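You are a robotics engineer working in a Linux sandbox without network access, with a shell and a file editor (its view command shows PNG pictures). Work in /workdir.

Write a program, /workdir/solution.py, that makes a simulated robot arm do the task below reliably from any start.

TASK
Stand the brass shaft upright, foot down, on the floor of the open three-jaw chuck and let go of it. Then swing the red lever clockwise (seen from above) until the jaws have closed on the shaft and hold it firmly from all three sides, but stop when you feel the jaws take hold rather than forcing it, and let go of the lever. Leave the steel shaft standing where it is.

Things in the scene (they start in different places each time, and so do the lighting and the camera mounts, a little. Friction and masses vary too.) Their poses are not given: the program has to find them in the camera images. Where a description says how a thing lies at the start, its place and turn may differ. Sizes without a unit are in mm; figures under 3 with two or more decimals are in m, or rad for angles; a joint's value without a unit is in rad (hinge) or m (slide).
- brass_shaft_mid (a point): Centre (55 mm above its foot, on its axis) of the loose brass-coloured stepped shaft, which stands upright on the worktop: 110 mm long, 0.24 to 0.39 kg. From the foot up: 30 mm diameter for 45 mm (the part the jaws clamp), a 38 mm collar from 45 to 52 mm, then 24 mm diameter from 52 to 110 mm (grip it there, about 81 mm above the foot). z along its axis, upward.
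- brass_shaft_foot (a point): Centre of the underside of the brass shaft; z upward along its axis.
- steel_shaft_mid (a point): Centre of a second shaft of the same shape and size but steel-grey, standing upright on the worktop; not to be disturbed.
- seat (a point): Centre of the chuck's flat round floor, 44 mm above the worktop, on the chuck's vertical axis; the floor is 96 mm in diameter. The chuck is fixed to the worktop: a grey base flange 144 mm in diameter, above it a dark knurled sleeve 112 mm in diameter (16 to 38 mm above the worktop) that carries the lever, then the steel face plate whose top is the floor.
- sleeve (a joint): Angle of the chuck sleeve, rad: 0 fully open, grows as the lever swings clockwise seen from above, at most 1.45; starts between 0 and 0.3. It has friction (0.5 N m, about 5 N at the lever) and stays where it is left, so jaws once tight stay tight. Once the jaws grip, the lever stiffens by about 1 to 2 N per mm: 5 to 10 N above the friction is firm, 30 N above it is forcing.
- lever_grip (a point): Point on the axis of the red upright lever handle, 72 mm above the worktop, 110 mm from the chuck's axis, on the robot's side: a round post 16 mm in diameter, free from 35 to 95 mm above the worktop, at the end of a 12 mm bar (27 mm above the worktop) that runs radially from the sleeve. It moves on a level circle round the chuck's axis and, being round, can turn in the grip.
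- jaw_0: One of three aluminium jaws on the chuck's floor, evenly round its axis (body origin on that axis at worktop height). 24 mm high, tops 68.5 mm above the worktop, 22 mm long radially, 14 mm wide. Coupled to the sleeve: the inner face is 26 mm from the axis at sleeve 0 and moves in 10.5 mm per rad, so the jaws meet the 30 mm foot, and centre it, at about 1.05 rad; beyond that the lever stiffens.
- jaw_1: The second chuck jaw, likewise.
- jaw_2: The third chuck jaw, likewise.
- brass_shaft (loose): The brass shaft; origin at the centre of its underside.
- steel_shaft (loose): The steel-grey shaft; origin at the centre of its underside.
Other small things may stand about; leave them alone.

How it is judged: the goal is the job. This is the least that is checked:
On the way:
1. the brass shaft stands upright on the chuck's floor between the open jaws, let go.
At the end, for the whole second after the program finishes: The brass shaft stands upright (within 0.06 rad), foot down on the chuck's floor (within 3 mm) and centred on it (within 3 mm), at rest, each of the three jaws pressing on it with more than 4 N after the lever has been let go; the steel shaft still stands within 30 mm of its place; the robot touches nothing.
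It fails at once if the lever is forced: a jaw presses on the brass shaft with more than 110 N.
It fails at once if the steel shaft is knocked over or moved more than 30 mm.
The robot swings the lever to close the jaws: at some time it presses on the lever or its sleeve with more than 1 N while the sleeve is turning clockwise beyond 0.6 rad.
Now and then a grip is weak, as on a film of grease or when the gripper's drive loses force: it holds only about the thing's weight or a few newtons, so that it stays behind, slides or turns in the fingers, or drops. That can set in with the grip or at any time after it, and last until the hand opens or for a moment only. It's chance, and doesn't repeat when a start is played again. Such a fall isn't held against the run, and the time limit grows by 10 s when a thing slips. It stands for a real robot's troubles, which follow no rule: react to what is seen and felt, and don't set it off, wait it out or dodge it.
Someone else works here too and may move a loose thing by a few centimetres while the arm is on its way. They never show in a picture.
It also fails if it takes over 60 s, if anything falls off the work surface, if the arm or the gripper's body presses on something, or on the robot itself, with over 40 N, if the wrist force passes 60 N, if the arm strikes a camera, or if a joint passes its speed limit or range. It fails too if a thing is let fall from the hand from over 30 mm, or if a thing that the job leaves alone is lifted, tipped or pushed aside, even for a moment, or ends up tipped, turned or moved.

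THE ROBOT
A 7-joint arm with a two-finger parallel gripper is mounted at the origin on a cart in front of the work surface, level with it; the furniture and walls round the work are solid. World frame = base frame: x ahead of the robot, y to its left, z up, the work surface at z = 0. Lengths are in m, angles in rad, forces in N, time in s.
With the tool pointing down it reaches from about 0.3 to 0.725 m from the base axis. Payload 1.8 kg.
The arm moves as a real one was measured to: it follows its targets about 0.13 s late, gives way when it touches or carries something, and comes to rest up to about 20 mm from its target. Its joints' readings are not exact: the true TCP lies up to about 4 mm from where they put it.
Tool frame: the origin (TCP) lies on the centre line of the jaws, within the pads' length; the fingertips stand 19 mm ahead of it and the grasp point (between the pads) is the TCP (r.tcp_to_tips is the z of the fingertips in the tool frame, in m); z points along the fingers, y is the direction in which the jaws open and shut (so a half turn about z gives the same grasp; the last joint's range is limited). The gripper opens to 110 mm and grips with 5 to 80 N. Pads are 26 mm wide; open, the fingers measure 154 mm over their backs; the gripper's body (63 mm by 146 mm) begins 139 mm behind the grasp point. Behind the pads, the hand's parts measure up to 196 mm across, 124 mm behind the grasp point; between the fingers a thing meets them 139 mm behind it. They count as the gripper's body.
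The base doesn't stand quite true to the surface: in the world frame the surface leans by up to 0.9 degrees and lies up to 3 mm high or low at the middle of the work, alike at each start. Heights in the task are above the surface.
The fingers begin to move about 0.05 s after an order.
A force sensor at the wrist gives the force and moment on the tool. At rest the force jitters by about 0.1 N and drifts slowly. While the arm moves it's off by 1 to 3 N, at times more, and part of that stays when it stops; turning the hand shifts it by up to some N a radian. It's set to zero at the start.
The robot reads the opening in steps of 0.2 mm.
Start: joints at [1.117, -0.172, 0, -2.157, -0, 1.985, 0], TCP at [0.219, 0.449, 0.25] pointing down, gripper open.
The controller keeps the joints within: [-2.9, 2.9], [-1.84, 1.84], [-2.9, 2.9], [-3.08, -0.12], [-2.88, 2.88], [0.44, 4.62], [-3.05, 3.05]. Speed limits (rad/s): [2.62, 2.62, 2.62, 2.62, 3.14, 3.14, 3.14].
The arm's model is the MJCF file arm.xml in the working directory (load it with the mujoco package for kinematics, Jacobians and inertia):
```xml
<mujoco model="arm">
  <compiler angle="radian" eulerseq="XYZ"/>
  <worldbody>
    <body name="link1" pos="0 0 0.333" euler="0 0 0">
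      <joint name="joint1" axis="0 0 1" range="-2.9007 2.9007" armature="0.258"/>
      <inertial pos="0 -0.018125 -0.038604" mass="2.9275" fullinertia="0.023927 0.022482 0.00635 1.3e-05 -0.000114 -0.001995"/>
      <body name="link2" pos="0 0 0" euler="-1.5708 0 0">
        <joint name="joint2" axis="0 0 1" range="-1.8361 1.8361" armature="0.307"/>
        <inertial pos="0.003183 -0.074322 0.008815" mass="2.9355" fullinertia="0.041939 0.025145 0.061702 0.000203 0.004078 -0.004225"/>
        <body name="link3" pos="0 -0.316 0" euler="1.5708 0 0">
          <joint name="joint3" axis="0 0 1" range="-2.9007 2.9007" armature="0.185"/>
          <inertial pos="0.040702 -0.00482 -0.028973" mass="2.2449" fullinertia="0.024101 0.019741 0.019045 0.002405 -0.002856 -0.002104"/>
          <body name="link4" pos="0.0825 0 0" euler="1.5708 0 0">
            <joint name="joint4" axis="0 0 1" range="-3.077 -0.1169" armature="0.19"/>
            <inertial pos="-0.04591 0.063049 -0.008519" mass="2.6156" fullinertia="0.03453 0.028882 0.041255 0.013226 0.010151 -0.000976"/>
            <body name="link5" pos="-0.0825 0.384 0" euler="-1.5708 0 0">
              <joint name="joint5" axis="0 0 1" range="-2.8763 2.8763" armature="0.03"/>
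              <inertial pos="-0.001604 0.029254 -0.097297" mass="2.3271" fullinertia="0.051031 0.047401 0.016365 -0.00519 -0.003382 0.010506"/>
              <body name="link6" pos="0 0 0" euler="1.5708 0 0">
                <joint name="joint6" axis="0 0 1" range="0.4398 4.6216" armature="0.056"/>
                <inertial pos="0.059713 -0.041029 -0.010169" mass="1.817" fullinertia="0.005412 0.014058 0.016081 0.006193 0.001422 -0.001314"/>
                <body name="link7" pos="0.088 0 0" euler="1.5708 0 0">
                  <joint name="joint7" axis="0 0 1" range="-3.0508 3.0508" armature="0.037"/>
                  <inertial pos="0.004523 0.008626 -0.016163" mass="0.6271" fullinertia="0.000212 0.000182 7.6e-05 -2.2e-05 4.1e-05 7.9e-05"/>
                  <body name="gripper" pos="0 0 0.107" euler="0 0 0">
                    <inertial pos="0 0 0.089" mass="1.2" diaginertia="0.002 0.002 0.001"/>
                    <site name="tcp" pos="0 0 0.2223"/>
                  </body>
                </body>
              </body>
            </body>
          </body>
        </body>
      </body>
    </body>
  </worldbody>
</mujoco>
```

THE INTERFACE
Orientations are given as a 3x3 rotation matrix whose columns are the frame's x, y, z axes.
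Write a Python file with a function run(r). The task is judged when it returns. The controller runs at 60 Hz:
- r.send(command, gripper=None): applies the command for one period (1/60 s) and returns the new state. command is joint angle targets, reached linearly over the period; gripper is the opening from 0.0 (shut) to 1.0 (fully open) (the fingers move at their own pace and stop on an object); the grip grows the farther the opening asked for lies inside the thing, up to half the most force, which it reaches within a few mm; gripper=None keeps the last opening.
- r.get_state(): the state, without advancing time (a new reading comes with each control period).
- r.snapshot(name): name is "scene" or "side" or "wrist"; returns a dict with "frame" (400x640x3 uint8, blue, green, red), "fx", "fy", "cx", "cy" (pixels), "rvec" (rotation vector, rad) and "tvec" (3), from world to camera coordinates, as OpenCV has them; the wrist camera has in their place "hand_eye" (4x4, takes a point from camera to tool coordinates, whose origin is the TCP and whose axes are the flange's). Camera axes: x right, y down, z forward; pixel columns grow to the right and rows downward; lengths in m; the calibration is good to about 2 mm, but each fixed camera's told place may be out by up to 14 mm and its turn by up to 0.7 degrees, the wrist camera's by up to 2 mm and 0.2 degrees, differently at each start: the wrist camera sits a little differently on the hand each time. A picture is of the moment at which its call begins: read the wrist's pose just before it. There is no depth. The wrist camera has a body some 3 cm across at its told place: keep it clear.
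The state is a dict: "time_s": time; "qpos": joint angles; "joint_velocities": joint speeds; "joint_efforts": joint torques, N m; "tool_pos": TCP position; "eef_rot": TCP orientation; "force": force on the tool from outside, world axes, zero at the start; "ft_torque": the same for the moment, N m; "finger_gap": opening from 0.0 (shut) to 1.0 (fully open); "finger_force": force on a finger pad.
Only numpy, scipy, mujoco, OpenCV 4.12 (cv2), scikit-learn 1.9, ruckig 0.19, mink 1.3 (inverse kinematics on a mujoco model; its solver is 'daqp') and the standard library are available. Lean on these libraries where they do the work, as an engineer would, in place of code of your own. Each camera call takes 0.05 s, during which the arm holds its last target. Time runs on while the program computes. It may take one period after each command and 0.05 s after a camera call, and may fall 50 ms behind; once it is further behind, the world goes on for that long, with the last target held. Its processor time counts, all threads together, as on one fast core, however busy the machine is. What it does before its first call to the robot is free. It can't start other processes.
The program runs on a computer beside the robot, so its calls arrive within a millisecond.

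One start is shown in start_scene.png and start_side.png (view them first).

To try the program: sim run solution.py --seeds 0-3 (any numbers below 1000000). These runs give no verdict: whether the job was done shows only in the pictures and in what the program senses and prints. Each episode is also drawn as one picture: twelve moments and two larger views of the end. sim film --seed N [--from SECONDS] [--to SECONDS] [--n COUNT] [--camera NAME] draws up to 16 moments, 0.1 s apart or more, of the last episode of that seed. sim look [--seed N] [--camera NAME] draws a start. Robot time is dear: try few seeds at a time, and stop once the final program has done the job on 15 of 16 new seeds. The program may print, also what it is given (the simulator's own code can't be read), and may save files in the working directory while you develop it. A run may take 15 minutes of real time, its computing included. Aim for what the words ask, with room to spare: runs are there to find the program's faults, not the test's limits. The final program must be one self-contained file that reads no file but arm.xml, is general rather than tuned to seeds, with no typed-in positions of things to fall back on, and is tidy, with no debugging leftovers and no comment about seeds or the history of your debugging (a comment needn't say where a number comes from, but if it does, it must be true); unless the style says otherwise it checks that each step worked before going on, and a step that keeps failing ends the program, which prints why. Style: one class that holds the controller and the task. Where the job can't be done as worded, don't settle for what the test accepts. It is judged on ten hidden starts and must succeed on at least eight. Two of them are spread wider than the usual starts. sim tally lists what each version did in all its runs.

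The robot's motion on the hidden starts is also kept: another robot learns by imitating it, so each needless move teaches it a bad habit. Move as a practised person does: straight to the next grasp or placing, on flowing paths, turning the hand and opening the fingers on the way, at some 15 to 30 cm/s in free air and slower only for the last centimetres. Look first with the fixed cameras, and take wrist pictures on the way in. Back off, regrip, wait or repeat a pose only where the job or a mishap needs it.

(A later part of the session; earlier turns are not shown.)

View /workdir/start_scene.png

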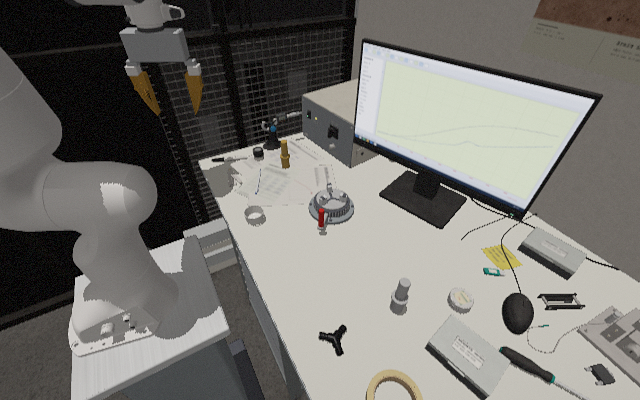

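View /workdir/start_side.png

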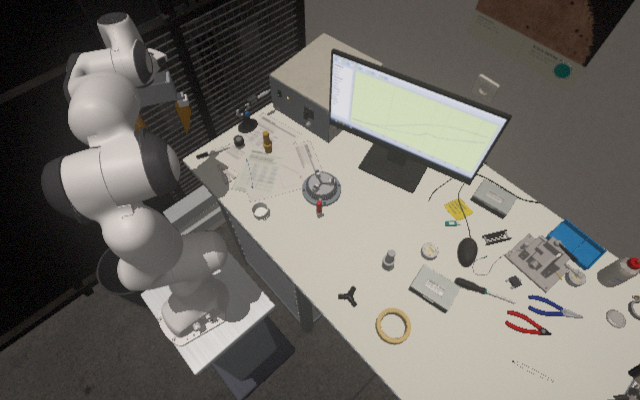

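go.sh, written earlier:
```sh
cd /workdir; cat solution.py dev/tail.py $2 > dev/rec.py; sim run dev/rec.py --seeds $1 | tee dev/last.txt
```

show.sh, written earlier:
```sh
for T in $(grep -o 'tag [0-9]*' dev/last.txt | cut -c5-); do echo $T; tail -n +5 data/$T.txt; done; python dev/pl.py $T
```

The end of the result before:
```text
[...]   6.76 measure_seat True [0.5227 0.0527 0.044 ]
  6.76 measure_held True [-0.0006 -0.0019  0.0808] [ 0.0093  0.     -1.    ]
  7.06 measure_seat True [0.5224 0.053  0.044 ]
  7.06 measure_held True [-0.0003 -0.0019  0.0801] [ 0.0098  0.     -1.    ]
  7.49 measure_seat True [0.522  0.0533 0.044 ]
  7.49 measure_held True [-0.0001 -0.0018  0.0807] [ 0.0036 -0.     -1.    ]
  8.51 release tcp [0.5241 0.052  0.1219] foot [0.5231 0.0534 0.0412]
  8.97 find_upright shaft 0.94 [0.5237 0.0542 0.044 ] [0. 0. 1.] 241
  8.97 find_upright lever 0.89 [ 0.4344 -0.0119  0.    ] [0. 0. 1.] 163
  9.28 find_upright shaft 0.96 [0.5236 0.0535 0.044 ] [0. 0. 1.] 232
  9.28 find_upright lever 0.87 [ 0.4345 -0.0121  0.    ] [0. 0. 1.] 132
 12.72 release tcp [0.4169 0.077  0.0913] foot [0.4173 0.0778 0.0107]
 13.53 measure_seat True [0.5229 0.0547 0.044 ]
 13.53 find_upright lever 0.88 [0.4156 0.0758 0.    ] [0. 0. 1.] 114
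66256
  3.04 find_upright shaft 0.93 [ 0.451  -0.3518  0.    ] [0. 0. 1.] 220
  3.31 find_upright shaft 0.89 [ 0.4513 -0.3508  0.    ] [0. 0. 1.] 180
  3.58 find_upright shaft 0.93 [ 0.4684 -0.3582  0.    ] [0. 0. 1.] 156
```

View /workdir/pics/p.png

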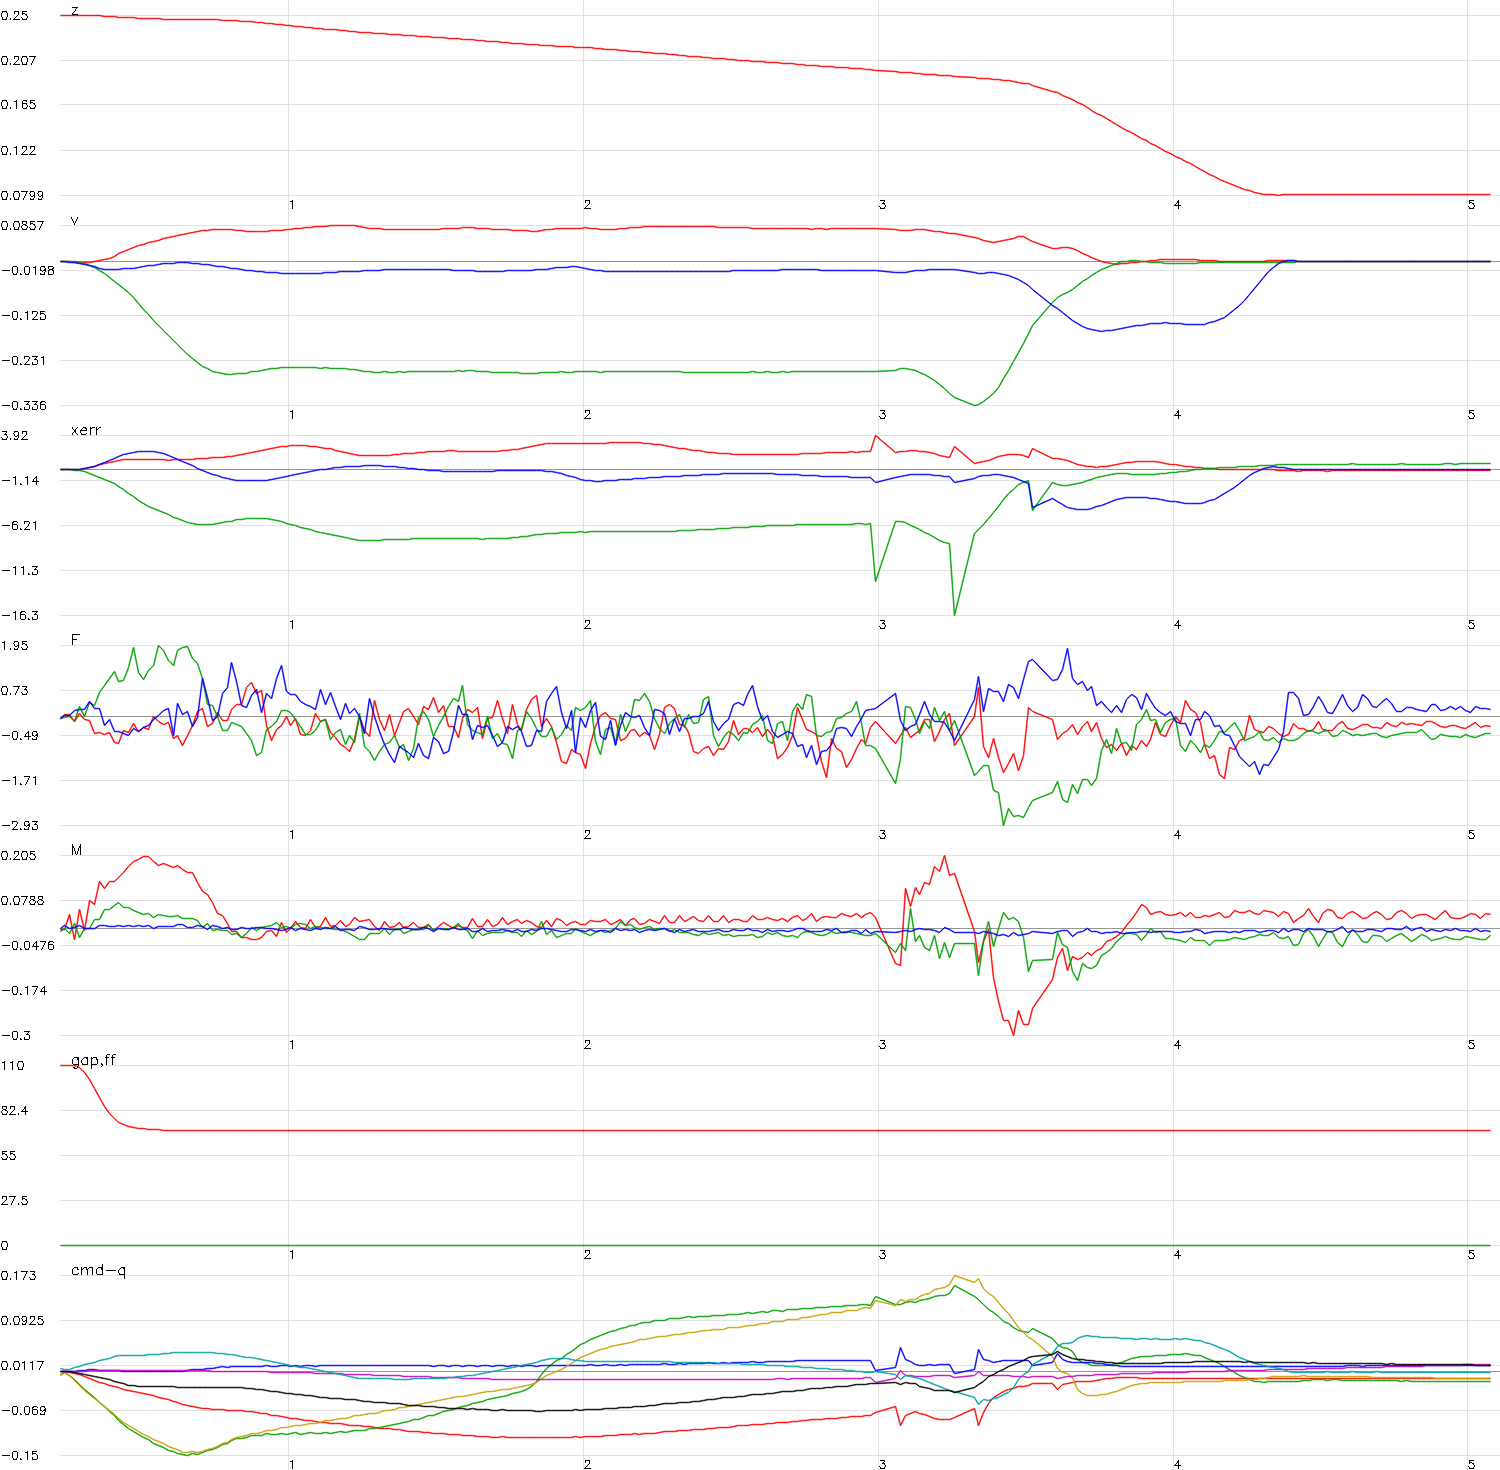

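```bash
cd /workdir; python dev/pl.py 57079
```

View /workdir/pics/p.png

View /workdir/pics/m.png

View /workdir/pics/film_18_1.png

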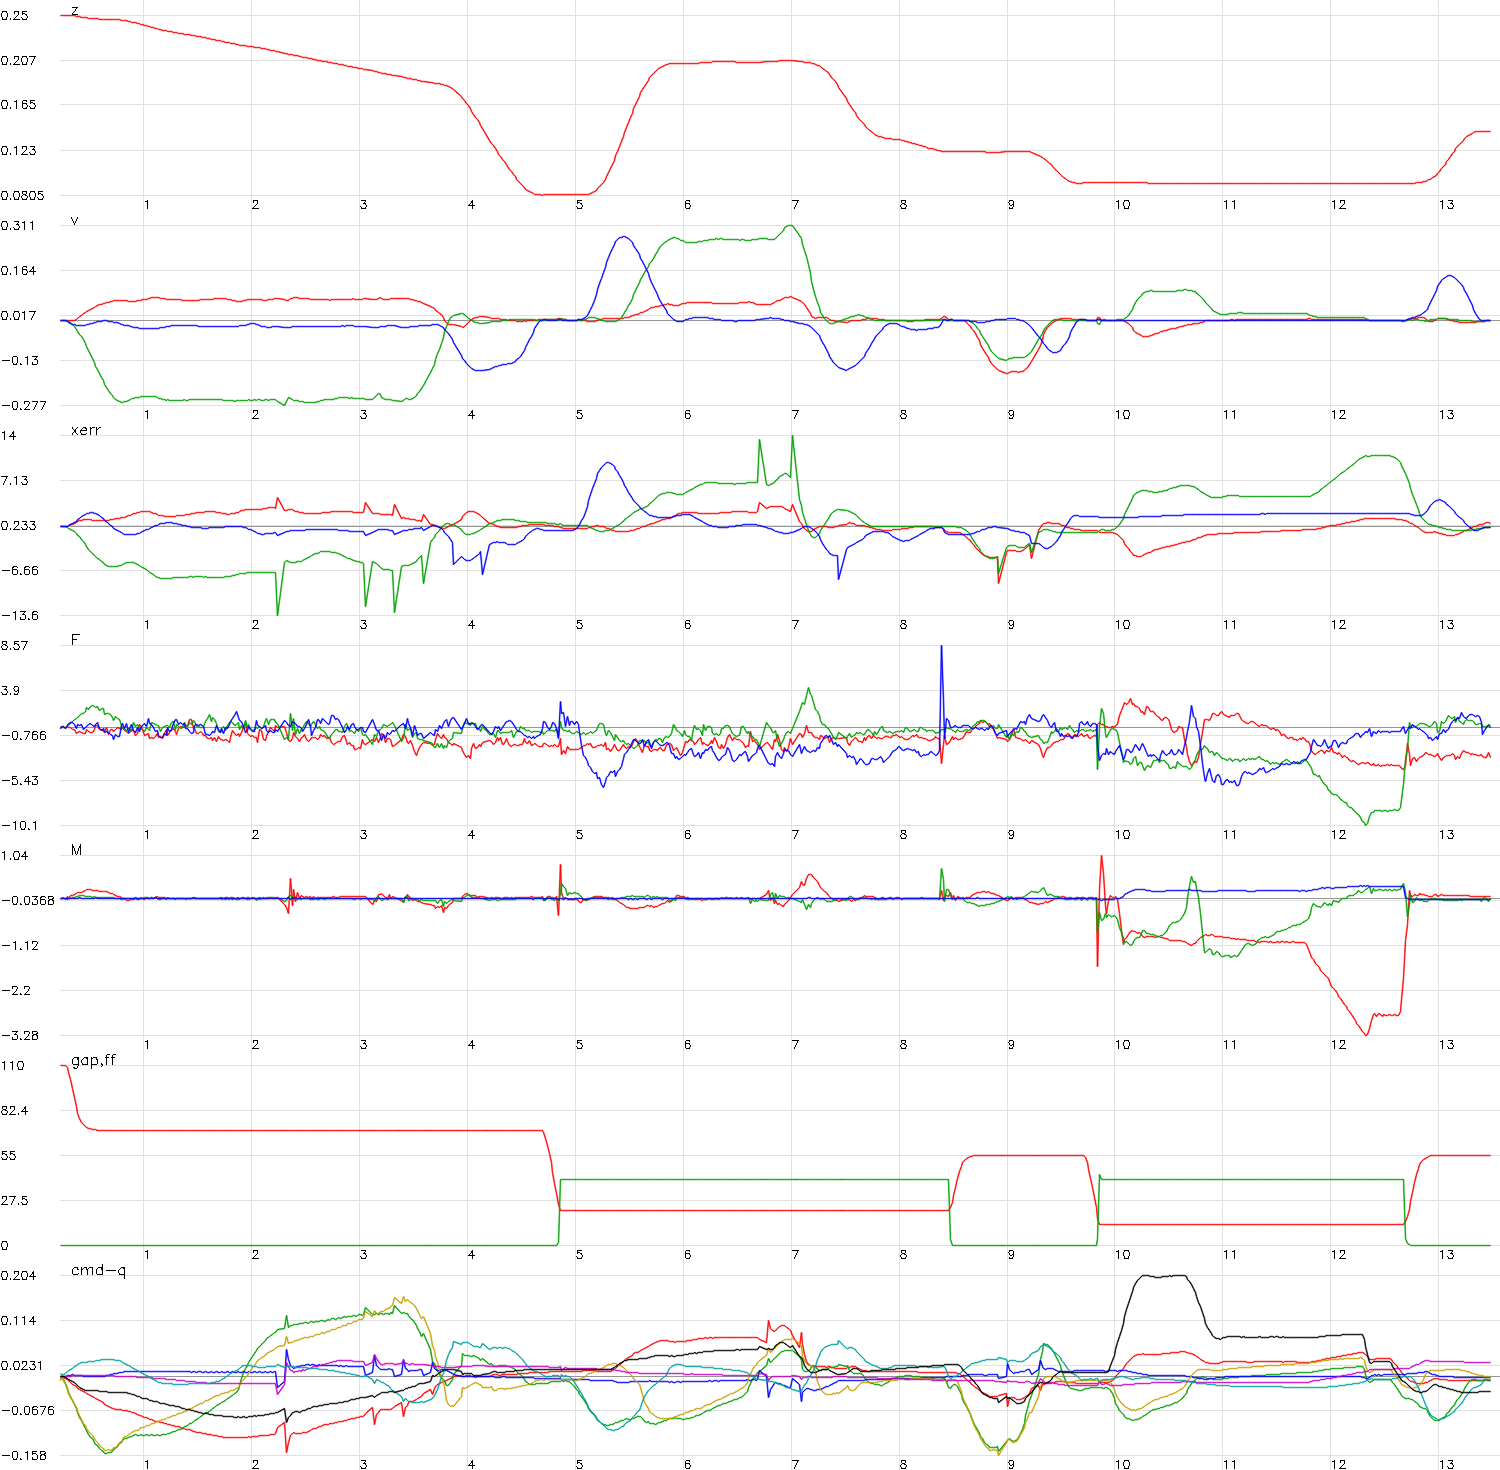

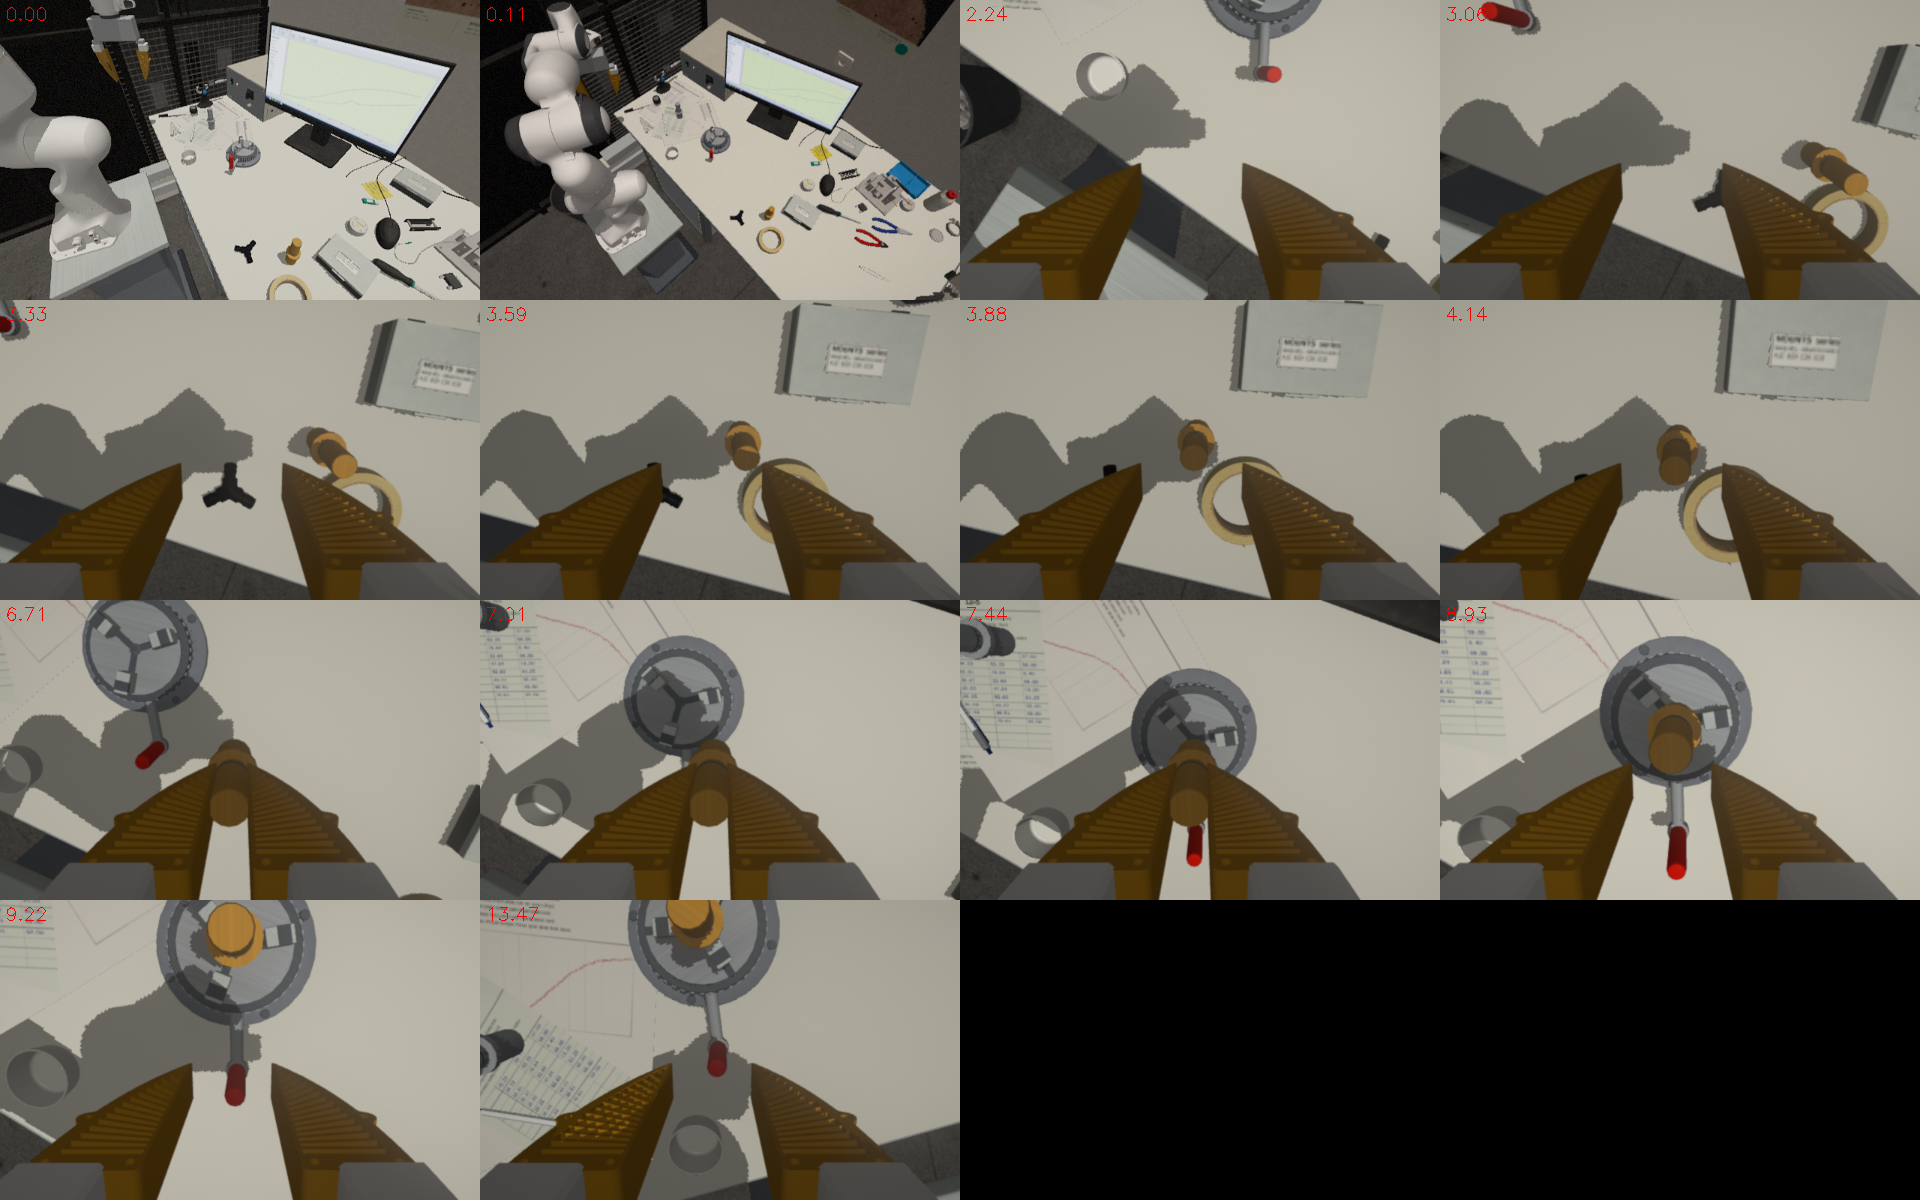

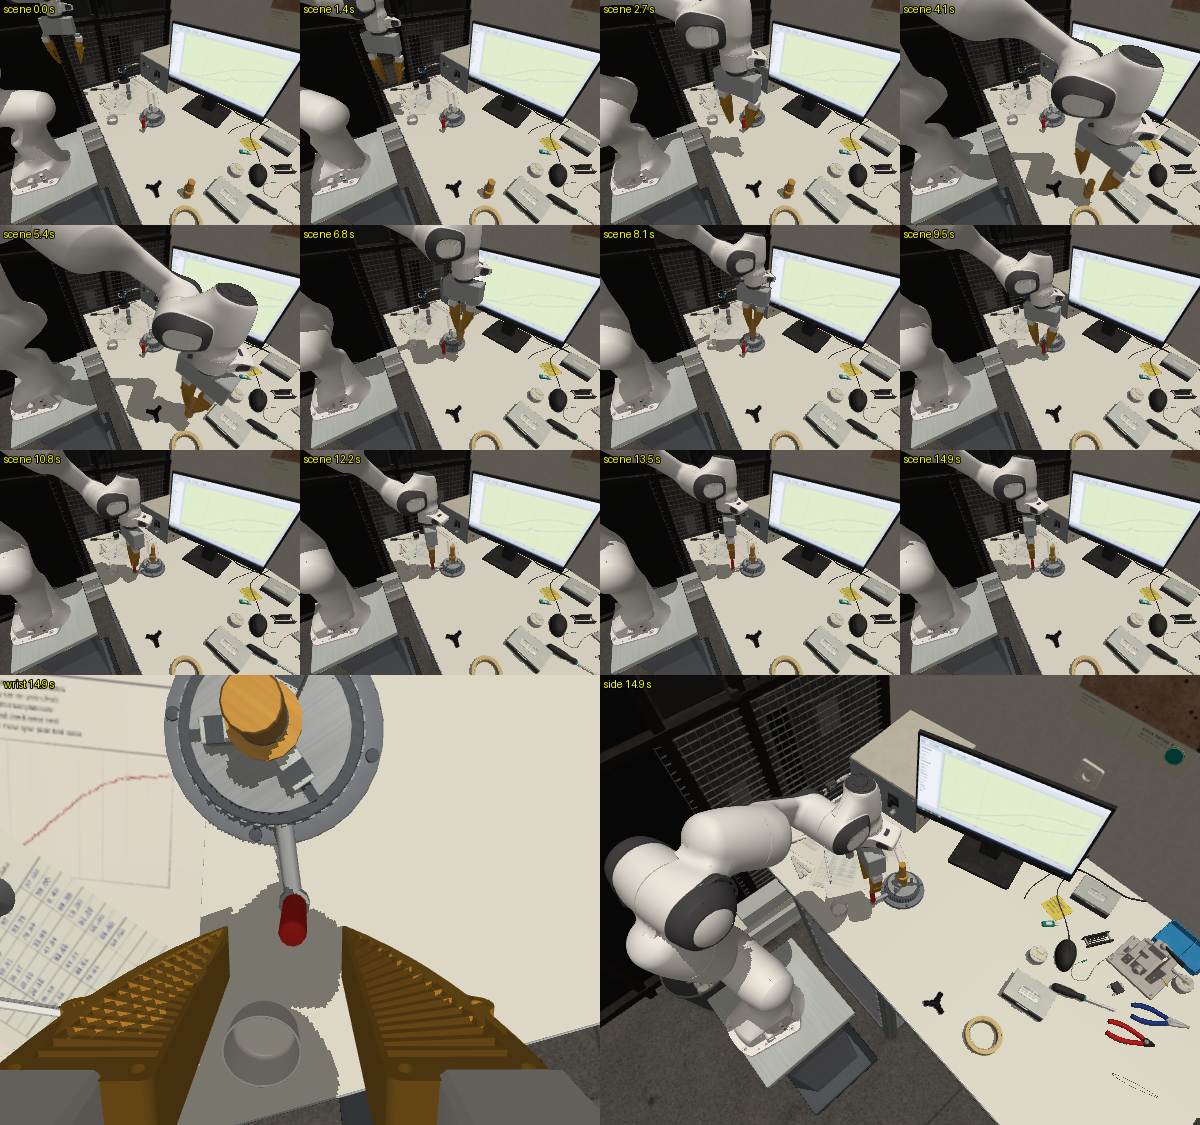

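```bash
cd /workdir; PYTHONPATH=dev python - <<'E'
from ed import *
rep("        return self.base + sum(stroke.delta for stroke in self.strokes)","        return self.pose_at(np.inf)")
rep("    def steer(self",'''    def move_to(self, pose, **options):
        """Add a stroke that brings the goal to a pose; return its end."""
        delta = pose - self.goal
        return self.stroke(delta[:3], delta[3], delta[4], **options)

    def steer(self''')
between("    def steer(self","    def climb",'''    def steer(self, target, **options):
        """Add a level stroke that ends over a point, or over a pose and turned like it."""
        pose = self.goal
        pose[:2] = target[:2]
        pose[3:len(target)] = target[3:]
        return self.move_to(pose, **options)

''')
rep("    def wrench(self",'''    def run_guarded(self, time, carrying=False, push=9.0):
        """Follow the strokes; halt and return False on a push from below or a lost shaft."""
        free = np.median([wrench[2] for wrench in self.wrenches])
        while self.now < time:
            self.step()
            if self.wrench(3)[2] - free > push or (carrying and not self.holds(NECK_WIDTH)):
                self.halt()
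                return False
        return True

    def wrench(self''')
between("    def make_view(","    @staticmethod\n    def project",'''    def make_view(self, shot, state):
        view = SimpleNamespace(
            frame=shot["frame"], free=np.ones(shot["frame"].shape[:2], np.uint8),
            focal=np.array([shot["fx"], shot["fy"]]), centre=np.array([shot["cx"], shot["cy"]]),
            tool_pos=state["tool_pos"], tool_rot=state["eef_rot"], fixed="hand_eye" not in shot)
        if view.fixed:
            view.rotation = cv2.Rodrigues(np.asarray(shot["rvec"], float))[0].T
            view.origin = -view.rotation @ shot["tvec"]
        else:
            hand_eye = np.asarray(shot["hand_eye"])
            view.rotation = view.tool_rot @ hand_eye[:3, :3]
            view.origin = view.tool_pos + view.tool_rot @ hand_eye[:3, 3]
        # The fingers are nearly the colour of brass, so they are masked by their shape.
        inner = state["finger_gap"] * FULL_OPENING / 2 - 0.003
        for side in (-1, 1):
            corners = np.array([(x, side * (inner + y), z) for z, half_width, thickness in FINGER
                                for x in (-half_width, half_width) for y in (0, thickness)])
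            pixels = self.project(view, corners @ view.tool_rot.T + view.tool_pos)
            cv2.fillConvexPoly(view.free, cv2.convexHull(pixels.astype(np.int32)), 0)
        if view.fixed:
            view.free = cv2.erode(view.free, np.ones((15, 15), np.uint8))
        return view

''')
rep("JOINT_STIFFNESS = ","FINGER = ((0.020, 0.015, 0.009), (-0.055, 0.018, 0.037),    # envelope: z, half width, thickness\n          (-0.125, 0.020, 0.051))\nJOINT_STIFFNESS = ")
rep("        for saturation in view.saturations:","        for saturation in (50, 70, 95, 125) if view.fixed else (85, 125, 155):    # glare varies")
between("    def fit(self","    @staticmethod\n    def in_reach",'''    def fit(self, sightings, part, place, spread):
        """Fit a part's outline to the edges in (view, blob) sightings; score it by the last.

        `place` maps offsets from a first guess to (foot, axis); `spread` is their likely size.
        """
        edges = [blob.edge[::max(1, len(blob.edge) // 60)].astype(float) for _, blob in sightings]

        def residuals(scaled):
            pose, terms = place(scaled[:-1] * spread), [scaled]
            for (view, _), edge in zip(sightings, edges):
                distances = []
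                for polygon in self.outlines(view, part, *pose):
                    normals = (np.roll(polygon, -1, axis=0) - polygon)[:, ::-1] * (1, -1)
                    normals /= np.linalg.norm(normals, axis=1, keepdims=True) + 1e-9
                    distances.append(np.max(edge @ normals.T - np.sum(polygon * normals, 1), 1))
                # Edge pixels lie about a pixel inside the outline; the last unknown is how far.
                terms.append(np.min(distances, axis=0) + 0.8 + 0.3 * scaled[-1])
            return np.concatenate(terms)

        result = least_squares(residuals, np.zeros(len(spread) + 1), loss="soft_l1",
                               ftol=3e-3, max_nfev=15)
        foot, axis = place(result.x[:-1] * spread)
        view, blob = sightings[-1]
        return SimpleNamespace(foot=foot, axis=axis, seen=len(blob.edge), sighting=(view, blob),
                               score=self.overlap(view, part, blob, foot, axis))

    def find_upright(self, view, part, near=None, within=0.0):
        """The best match for a standing part, near a given foot or else anywhere in reach."""
        level = 0.0 if near is None else near[2]
        guesses = []
        for blob in self.blobs(view, part):
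            middle = self.back_project(view, blob.pixels.mean(axis=0), level + part.middle)
            foot = middle - part.middle * UP
            if self.in_reach(foot) and (near is None or np.linalg.norm(foot - near) < within):
                guesses.append((self.overlap(view, part, blob, foot, UP), blob, foot))
        if not guesses:
            return NOTHING
        _, blob, foot = max(guesses, key=lambda guess: guess[0])
        return self.fit([(view, blob)], part, lambda offset: (foot + np.append(offset, 0.0), UP),
                        np.array([0.01, 0.01]))

    def fit_fallen(self, sightings, foot, axis):
        """Fit a fallen shaft: it lies on the worktop unless the chuck may be propping it up."""
        collar = foot + SHAFT.middle * axis
        angles = np.array([self.azimuth(axis), np.arccos(axis[2])])

        def place(offset):
            direction = -self.orientation(*(angles + offset[3:]))[:, 2]
            return collar + offset[:3] - SHAFT.middle * direction, direction

        height, slope = (0.02, 0.3) if self.by_chuck(collar) else (0.001, 0.05)
        return self.fit(sightings, SHAFT, place, np.array([0.01, 0.01, height, 0.2, slope]))

    def find_fallen(self, view):
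        """The best match for a shaft that lies or leans."""
        guesses = []
        for blob in self.blobs(view, SHAFT):
            points = self.back_project(view, blob.pixels.astype(float), COLLAR_RADIUS)
            if not self.in_reach(points.mean(axis=0)):
                continue
            heading = self.azimuth(np.linalg.eigh(np.cov(points[:, :2].T))[1][:, 1])
            rests = [(COLLAR_RADIUS, np.pi / 2)]      # height of the collar, angle from upright
            if self.by_chuck(points.mean(axis=0)):
                rests += [(0.04, 1.0), (0.04, 2.1), (0.075, np.pi / 2), (0.09, 0.6)]
            for height, angle in rests:
                collar = self.back_project(view, blob.pixels.mean(axis=0), height)
                for direction in (heading, heading + np.pi):
                    axis = -self.orientation(direction, angle)[:, 2]
                    foot = collar - SHAFT.middle * axis
                    guesses.append((self.overlap(view, SHAFT, blob, foot, axis), blob, foot, axis))
        guesses.sort(key=lambda guess: -guess[0])
        return self.best(self.fit_fallen([(view, blob)], foot, axis)
                         for _, blob, foot, axis in guesses[:2 if view.fixed else 6])

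    def find_shaft(self, view):
        """The shaft however it has ended up: on the worktop, in the chuck, or fallen."""
        standing = self.find_upright(view, SHAFT, self.seat, 0.02)
        if standing.score < 0.8:
            standing = self.find_upright(view, SHAFT)
            if standing.score and np.hypot(*(standing.foot - self.seat)[:2]) < FLANGE_RADIUS:
                standing = NOTHING
        return standing if standing.score > 0.85 else self.best([standing, self.find_fallen(view)])

    def closest_blob(self, view, foot, axis):
        return max(self.blobs(view, SHAFT), default=None,
                   key=lambda blob: self.overlap(view, SHAFT, blob, foot, axis))

    @staticmethod
    def best(matches):
        return max(matches, key=lambda match: match.score, default=NOTHING)

    def by_chuck(self, point):
        return np.hypot(*(point - self.seat)[:2]) < FLANGE_RADIUS + SHAFT.middle

''')
rep("UP = np.array([0.0, 0.0, 1.0])\n","UP = np.array([0.0, 0.0, 1.0])\nNOTHING = SimpleNamespace(score=0.0, seen=0)      # the result of a search without a match\n")
between("        guess = place(np.zeros(4))","        if held.score",'''        blob = self.closest_blob(view, *place(np.zeros(4)))
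        if blob is None:
            return False
        held = self.fit([(view, blob)], SHAFT, place, np.array([0.002, 0.001, 0.005, 0.03]))
''')
between("    def pick_standing(",None,'''    def pick_standing(self):
        """Fly to the standing shaft, following it with the wrist camera, and grip its neck."""
        foot = self.shaft.foot
        yaw = self.lever_yaw
        if self.distance_to(foot) > 0.25:     # keep the shaft from hiding behind a finger
            yaw = min(yaw, max(0.0, self.azimuth(foot - self.goal[:3]) + np.pi / 2))
        self.opening = WIDE
        arrival = self.move_to(np.r_[foot + HOVER * UP, yaw, 0.0])
        down, missed = None, 0
        while down is None or self.now < down - 0.65:
            wait = 0.18 if down or missed else np.clip(arrival - 0.6 - self.now, PERIOD, 0.25)
            if not self.run_guarded(self.now + wait):
                return "the hand met something on its way to the shaft"
            if self.distance_to(foot) > 0.2 and self.now < arrival:
                continue
            found = self.find_upright(self.look("wrist"), SHAFT, foot, 0.1)
            if found.score < 0.75 or found.seen < 50:
                missed += 1
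                if missed > 4:
                    return "the wrist camera does not show the shaft where it was expected"
                if down:
                    self.halt()
                    down, arrival = None, self.move_to(np.r_[foot + HOVER * UP, yaw, 0.0])
                continue
            moved = np.linalg.norm(found.foot - foot) > 0.010
            if moved and down:
                self.halt()
                down = None
            foot = found.foot
            corrected = self.steer(np.r_[foot, yaw, 0.0])
            arrival = max(arrival, corrected) if moved else arrival
            if down is None and self.now > arrival - 0.7:
                # The fingertips pass the shaft's top as the level motion ends.
                lead = np.interp(self.goal[2], (0.135, HOVER), (0.1, 0.5))
                down = self.climb(NECK_GRIP, speed=0.15, start=arrival - lead)
        if not self.run_guarded(down - 0.1):
            return "the fingers came down on something"
        return self.take_hold(foot, UP)

    def pick_fallen(self):
        """Grip a fallen shaft's neck at a slant, so that tilting the hand back uprights it."""
        shaft = self.shaft
        plan = self.plan_uprighting(shaft)
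        if plan is None:
            return "the fallen shaft lies where the arm cannot upright it"
        grasp, self.place_yaw = plan
        self.opening = NARROW
        if not self.run_guarded(self.move_to(grasp + np.r_[0.11 * UP, 0, 0], speed=0.22) - 0.15):
            return "the hand met something on its way to the fallen shaft"
        view = self.look("wrist")
        blob = self.closest_blob(view, shaft.foot, shaft.axis)
        shaft = NOTHING if blob is None else self.fit_fallen(
            [shaft.sighting, (view, blob)], shaft.foot, shaft.axis)
        if shaft.score < 0.8:
            return "the fallen shaft has moved"
        grasp[:3] = self.neck_point(shaft)
        self.steer(grasp)
        if not self.run_guarded(self.climb(grasp[2], speed=0.1)):
            return "the fingers came down on something"
        return self.take_hold(shaft.foot, shaft.axis)

    @staticmethod
    def neck_point(shaft):
        """Where to put the TCP on a fallen shaft, with the fingertips clear of the worktop."""
        return np.maximum(shaft.foot + NECK_GRIP * shaft.axis, (-np.inf, -np.inf, 0.026))

    def plan_uprighting(self, shaft):
        """The grasp pose and the yaw over the chuck that upright a shaft with least turning."""
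        angle, plans = np.arccos(shaft.axis[2]), []
        for side in (1, -1):
            yaw = self.azimuth(side * shaft.axis)
            for lean in np.linspace(min(angle / 2, 0.9), max(angle - 1.55, 0.0), 4):
                for place_yaw in np.linspace(-2.0, 2.0, 11):
                    cost = abs(yaw) + abs(place_yaw - yaw) + abs(place_yaw) - 6 * lean
                    plans.append((cost, yaw, side * lean, place_yaw, side * (lean - angle)))
        for _, yaw, pitch, place_yaw, place_pitch in sorted(plans):
            grasp = np.r_[self.neck_point(shaft), yaw, pitch]
            seated = np.r_[self.seat + NECK_GRIP * UP, place_yaw, place_pitch]
            above = np.r_[0.1 * UP, 0, 0]
            if self.can_follow([self.goal, grasp + above, grasp, seated + above, seated]):
                return grasp, place_yaw
        return None

    def can_follow(self, poses):
        """Whether the arm follows a path smoothly, its wrist no farther out than the work."""
        path = np.vstack([np.linspace(a, b, int(self.length(b - a) / 0.03) + 2)
                          for a, b in zip(poses, poses[1:])])
        wrist_x = path[:, 0] + WRIST_LENGTH * np.sin(path[:, 4]) * np.cos(path[:, 3])
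        if wrist_x.max() > path[:, 0].max() + 0.02:
            return False
        arm = mink.Configuration(self.model, self.arm.q)
        for pose in path:
            before = arm.q
            error = self.solve(arm, pose, np.zeros(3), 2)
            folded = arm.q[3] < -2.85 or arm.q[5] < 1.0
            if error > 0.002 or folded or abs(arm.q - before).max() > 0.25:
                return False
        return True

    def take_hold(self, foot, axis):
        if not self.grip(NECK_WIDTH):
            return "the fingers did not close on the shaft's neck"
        to_tool = self.state["eef_rot"].T
        self.held_foot = to_tool @ (foot - self.state["tool_pos"]) * (1, 0, 1)
        self.held_axis = to_tool @ axis * (1, 0, 1)
        return None

    def seated_pose(self):
        """The pose at which the held shaft stands upright on the seat."""
        pitch = -np.arctan2(self.held_axis[0], -self.held_axis[2])
        turn = (self.place_yaw, pitch if abs(pitch) > 0.03 else 0.0)
        return np.r_[self.seat - self.orientation(*turn) @ self.held_foot, turn]

    def aim_at_seat(self, time):
        """Carry on until a time, then correct the course from a wrist picture."""
        if not self.run_guarded(time, carrying=True):
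            return False
        view = self.look("wrist")
        self.measure_seat(view)
        self.measure_held(view)
        self.steer(self.seated_pose())
        return True

    def place(self):
        """Carry the shaft over the jaws, lower it until it is felt to stand, and let go."""
        lifted = self.climb(self.seated_pose()[2] - FLOOR_HEIGHT + CARRY_HEIGHT)
        arrival = max(lifted + 0.3, self.steer(self.seated_pose(), start=lifted - 0.6))
        if not (self.aim_at_seat(arrival - 0.8) and self.aim_at_seat(arrival - 0.45)):
            return "the shaft slipped or met something on the way to the chuck"
        if not (self.seat_measured or self.aim_at_seat(arrival) and self.seat_measured):
            return "the wrist camera does not show the chuck"

        near = self.climb(self.seated_pose()[2] + 0.011, speed=0.15)
        limit = self.stroke(-0.03 * UP, speed=CREEP, start=near - 0.25)
        if (self.aim_at_seat(near - 0.5) and self.run_guarded(near, carrying=True)
                and self.run_guarded(limit, carrying=True, push=3.5)):
            return "the chuck's floor was not felt"
        if not self.holds(NECK_WIDTH):
            return "the shaft slipped out of the fingers over the chuck"
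        if self.goal[2] > self.seated_pose()[2] + 0.010:      # on a jaw, or slid in the fingers
            self.measure_held(self.look("wrist"))
            if self.state["tool_pos"][2] > self.seated_pose()[2] + 0.012:
                return "the shaft came down on a jaw"
        self.release(NARROW)
        if abs(self.goal[4]) > 0.2 or abs(self.goal[3] - self.lever_yaw) > 0.2:
            self.run_until(self.climb(CLEAR) - 0.2)
        return None

    def relocate_shaft(self):
        """After a mishap, clear the hand and watch the shaft until it is at rest."""
        self.halt()
        self.release(WIDE)
        self.run_until(self.climb(max(self.goal[2], CLEAR if self.by_chuck(self.goal[:3])
                                      else HOVER)))
        previous, deadline = NOTHING, self.now + 15.0
        while self.now < deadline:
            found = self.find_shaft(self.look("wrist"))
            self.step()
            if found.score > 0.8 and found.seen > (90 if found.axis is UP else 170):
                if previous.score and np.hypot(*(found.foot - previous.foot)[:2]) < 0.002:
                    self.shaft = found
                    return
                previous = found
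                self.run_until(self.now + 0.15)
                continue
            if found.score < 0.7 or found.seen < 60:
                found = self.best(self.find_shaft(self.look(name)) for name in ("scene", "side"))
                self.step()
            if found.score > 0.6:     # bring it into the wrist camera's view, ahead of the fingers
                spot = found.foot + SHAFT.middle * found.axis
                spot *= min(np.hypot(*spot[:2]) - 0.04, 0.66) / np.hypot(*spot[:2])
                spot[0] = min(spot[0], self.seat[0] + 0.04)
            else:                     # the arm may be hiding it
                spot = (self.goal[:3] + self.home[:3]) / 2
            self.run_until(self.move_to(np.r_[spot[:2], 0.23, self.azimuth(spot), 0.0]))
        raise RuntimeError("the brass shaft cannot be found at rest")

    def reach_lever(self):
        """Bring the open fingers down round the lever's post, checking the shaft on the way."""
        def grip_pose():
            return np.r_[self.lever, self.lever_yaw, 0.0]

        self.opening = NARROW
        arrival = self.steer(grip_pose(), speed=0.2)
        shaft_seated = lever_seen = False
        for time in (arrival - 0.6, arrival - 0.3, arrival):
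            self.run_until(time)
            view = self.look("wrist")
            shaft = self.find_upright(view, SHAFT, self.seat, 0.06)
            shaft_seated |= shaft.score > 0.8 and self.is_seated(shaft)
            lever_seen |= self.measure_lever(view)
            corrected = self.steer(grip_pose())
            if shaft_seated and lever_seen:
                break
        else:
            return ("the wrist camera does not show the lever" if shaft_seated
                    else "the shaft does not stand in the chuck")
        down = self.climb(POST_GRIP, speed=0.15)
        if self.run_guarded(down - 0.5):
            self.measure_lever(self.look("wrist"))
            if self.run_guarded(max(down, corrected, self.steer(grip_pose())) - 0.05):
                return None
        return "the fingers came down on something at the lever"

    def is_seated(self, shaft):
        return shaft.axis is UP and np.linalg.norm(shaft.foot - self.seat) < 0.013

    def lever_force(self, unloaded, count=4):
        """Clockwise force on the lever, from the moment about the chuck's axis."""
        wrench = self.wrench(count) - unloaded
        return (np.cross(self.state["tool_pos"] - self.seat, wrench[:3])[2] + wrench[5]) / LEVER_ARM

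    def swing(self, unloaded):
        """Swing the gripped lever clockwise until it resists firmly, also when held still."""
        scale = TURN_LENGTH / LEVER_ARM
        brisk = BRISK_SWING - (self.open_yaw - self.goal[3])
        if brisk > 0:
            self.stroke(yaw=-brisk, speed=0.1 * scale)
        angles, forces = np.empty(0), np.empty(0)
        for _ in range(ATTEMPTS):
            end = self.stroke(yaw=self.open_yaw - FULL_SWING - self.goal[3], speed=CREEP * scale)
            while self.lever_force(unloaded) < self.friction + FIRM:
                self.step()
                if not self.holds(POST_WIDTH):
                    return "the lever slipped in the fingers"
                if self.now > end:
                    return "the jaws did not take hold"
                angle = self.open_yaw - self.azimuth(self.seat - self.state["tool_pos"])
                angles = np.append(angles, angle)
                forces = np.append(forces, self.lever_force(unloaded))
                # Friction is felt a little way back, where the jaws were still running free.
                free = (angles > max(angle - 0.35, angles[0] + 0.1)) & (angles < angle - 0.12)
                if free.sum() > 10:
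                    self.friction = min(np.median(forces[free]), 2 * LEVER_FRICTION)
            self.run_until(self.halt() + 0.15)
            if self.lever_force(unloaded, 6) > self.friction + FIRM - 2.0:
                swung = self.open_yaw - self.azimuth(self.seat - self.state["tool_pos"])
                return None if swung > 0.55 else "the lever jams before the jaws can have closed"
        return "the lever does not stay firm"

    def turn_lever(self):
        """Grip the post, tighten, then ease off, let go and lift clear."""
        unloaded = self.wrench(8)
        self.yielding = True
        trouble = "the fingers did not close on the lever"
        if self.grip(POST_WIDTH):
            self.pivot_about((LEVER_ARM, 0.0, 0.0))
            trouble = self.swing(unloaded)
            self.run_until(self.halt())
            self.pivot_about((0.0, 0.0, 0.0))
            self.lever = self.state["tool_pos"] * (1, 1, 0)
            self.steer(self.lever)
            self.run_until(self.now + 0.1)
        self.release(NARROW)
        self.yielding = False
        self.run_until(self.climb(0.135))
        return trouble

    def load(self):
        """Get the shaft standing in the chuck and the open fingers round the lever."""
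        for _ in range(ATTEMPTS):
            trouble = None
            if not self.is_seated(self.shaft):
                if not self.holds(NECK_WIDTH):
                    self.place_yaw = self.lever_yaw
                    trouble = self.pick_standing() if self.shaft.axis is UP else self.pick_fallen()
                trouble = trouble or self.place()
            trouble = trouble or self.reach_lever()
            if not trouble:
                return
            print(f"{self.now:.1f} s: {trouble}")
            self.run_until(self.halt())
            if not self.holds(NECK_WIDTH):
                self.relocate_shaft()
        raise RuntimeError(f"the shaft could not be loaded: {trouble}")

    def tighten(self):
        """Close the jaws on the shaft, taking the lever afresh if the grip on it fails."""
        self.open_yaw = self.lever_yaw
        for attempt in range(ATTEMPTS):
            trouble = (self.reach_lever() if attempt else None) or self.turn_lever()
            if not trouble:
                return
            print(f"{self.now:.1f} s: {trouble}")
            self.run_until(self.climb(0.16))
        raise RuntimeError(f"the chuck could not be tightened: {trouble}")

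    def check_result(self):
        view = self.look("wrist")
        self.measure_seat(view)
        shaft = self.find_upright(view, SHAFT, self.seat, 0.06)
        if shaft.score < 0.8 or np.linalg.norm(shaft.foot - self.seat) > 0.003:
            raise RuntimeError("the lever is firm, but the shaft does not look upright and centred")

    def run(self):
        try:
            if not any(self.survey() for _ in range(ATTEMPTS)):
                raise RuntimeError("the fixed cameras do not show the brass shaft and the chuck")
            self.step()
            self.load()
            self.tighten()
            self.check_result()
            print("Done: the brass shaft is clamped in the chuck.")
        except RuntimeError as failure:
            self.run_until(self.halt())
            print(f"Stopped: {failure}.")


def run(r):
    ChuckLoader(r).run()
''')
rep("    def measure_held(",'''    def measure_lever(self, view):
        """Refine the lever's place from a wrist picture; tell whether it showed."""
        found = self.find_upright(view, LEVER, self.lever, 0.07)
        if found.score < 0.7 or found.seen < 40:
            return False
        self.lever = found.foot
        return True

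    def measure_held(''')
rep("    # -------------------------------------------------------------------- task\n","    # -------------------------------------------------------------------- task\n    # A step of the task returns None if it worked, or else what went wrong.\n")
rep("        self.strokes = []\n","        self.home = self.base.copy()\n        self.strokes = []\n")
rep("        self.friction = LEVER_FRICTION\n","        self.friction = LEVER_FRICTION\n        self.place_yaw = self.open_yaw = None     # of the hand: over the chuck, on the open lever\n")
rep("CARRY_HEIGHT = ","CLEAR = 0.205                 # TCP height that clears a shaft standing in the chuck\nWIDE, NARROW = 0.070, 0.055   # finger openings\nCARRY_HEIGHT = ")
rep("LEVER_FRICTION = 5.0 ","BRISK_SWING = 0.5             # added to the creep at first: the jaws need at least 0.75 rad\nFULL_SWING = 1.35\nLEVER_FRICTION = 5.0 ")
rep("FIRM = 7.0 ","FIRM = 8.0 ")
rep("PAD_GIVE = ","WRIST_LENGTH = 0.33           # from the TCP back to the wrist joints\nPAD_GIVE = ")
E
cat >> dev/tail.py <<'E'
wrap('swing',lambda c,o,a:f"{o} swung {c.open_yaw-c.azimuth(c.seat-c.state['tool_pos']):.3f} friction {c.friction:.1f} above {c.lever_force(a[0])-c.friction:.1f}")
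wrap('plan_uprighting',lambda c,o,a:f"{o}")
E
bash dev/go.sh 2; bash dev/show.sh
```

```text
seed 2: ran (15.35 s, 0.07 s of it while the program computed)
  peaks (forces smoothed over 0.04 s; joint_speed as a share of its limit): {'wrist_N': 10.33, 'joint_speed': 0.44}; upsets: ['brass_shaft was moved 19 mm at 3.2 s']
  printed:
    Done: the brass shaft is clamped in the chuck.
    tag 66256
seed 2 drawn, picture: /workdir/pics/film_19_2.png
1 run
66256
  2.93 find_upright shaft 0.92 [ 0.4511 -0.3517  0.    ] [0. 0. 1.] 219
  3.20 find_upright shaft 0.92 [ 0.4512 -0.3511  0.    ] [0. 0. 1.] 184
  3.45 find_upright shaft 0.92 [ 0.4683 -0.3584  0.    ] [0. 0. 1.] 156
  3.70 find_upright shaft 0.94 [ 0.4685 -0.3577  0.    ] [0. 0. 1.] 164
  3.95 find_upright shaft 0.93 [ 0.4685 -0.3573  0.    ] [0. 0. 1.] 176
  4.20 find_upright shaft 0.94 [ 0.4684 -0.3569  0.    ] [0. 0. 1.] 219
  4.80 take_hold None [ 0.0001 -0.      0.0803] [-0.0006  0.     -1.    ] ff 40.0 gap 0.0212
  6.73 measure_seat True [0.5664 0.0714 0.044 ]
  6.73 measure_held True [-0.0007  0.      0.0859] [ 0.0079  0.     -1.    ]
  7.08 measure_seat True [0.5661 0.0721 0.044 ]
  7.08 measure_held True [-0.0005  0.0002  0.0865] [ 0.0033 -0.     -1.    ]
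  7.47 measure_seat True [0.5654 0.0716 0.044 ]
  7.47 measure_held True [-0.0005  0.0001  0.0866] [ 0.0019 -0.     -1.    ]
  8.48 release tcp [0.5667 0.0718 0.1276] foot [0.5663 0.0716 0.0411]
  8.97 find_upright shaft 0.96 [0.5662 0.0718 0.044 ] [0. 0. 1.] 234
  8.97 find_upright lever 0.87 [0.4569 0.0542 0.    ] [0. 0. 1.] 153
  9.30 find_upright lever 0.83 [0.4568 0.0538 0.    ] [0. 0. 1.] 131
 12.90 swing None swung 0.912 friction 5.2 above 8.4
 13.12 release tcp [0.4857 0.1464 0.0711] foot [ 0.484   0.1464 -0.0155]
 13.98 measure_seat True [0.5646 0.0736 0.044 ]
 13.98 find_upright shaft 0.97 [0.5644 0.074  0.044 ] [0. 0. 1.] 157
```

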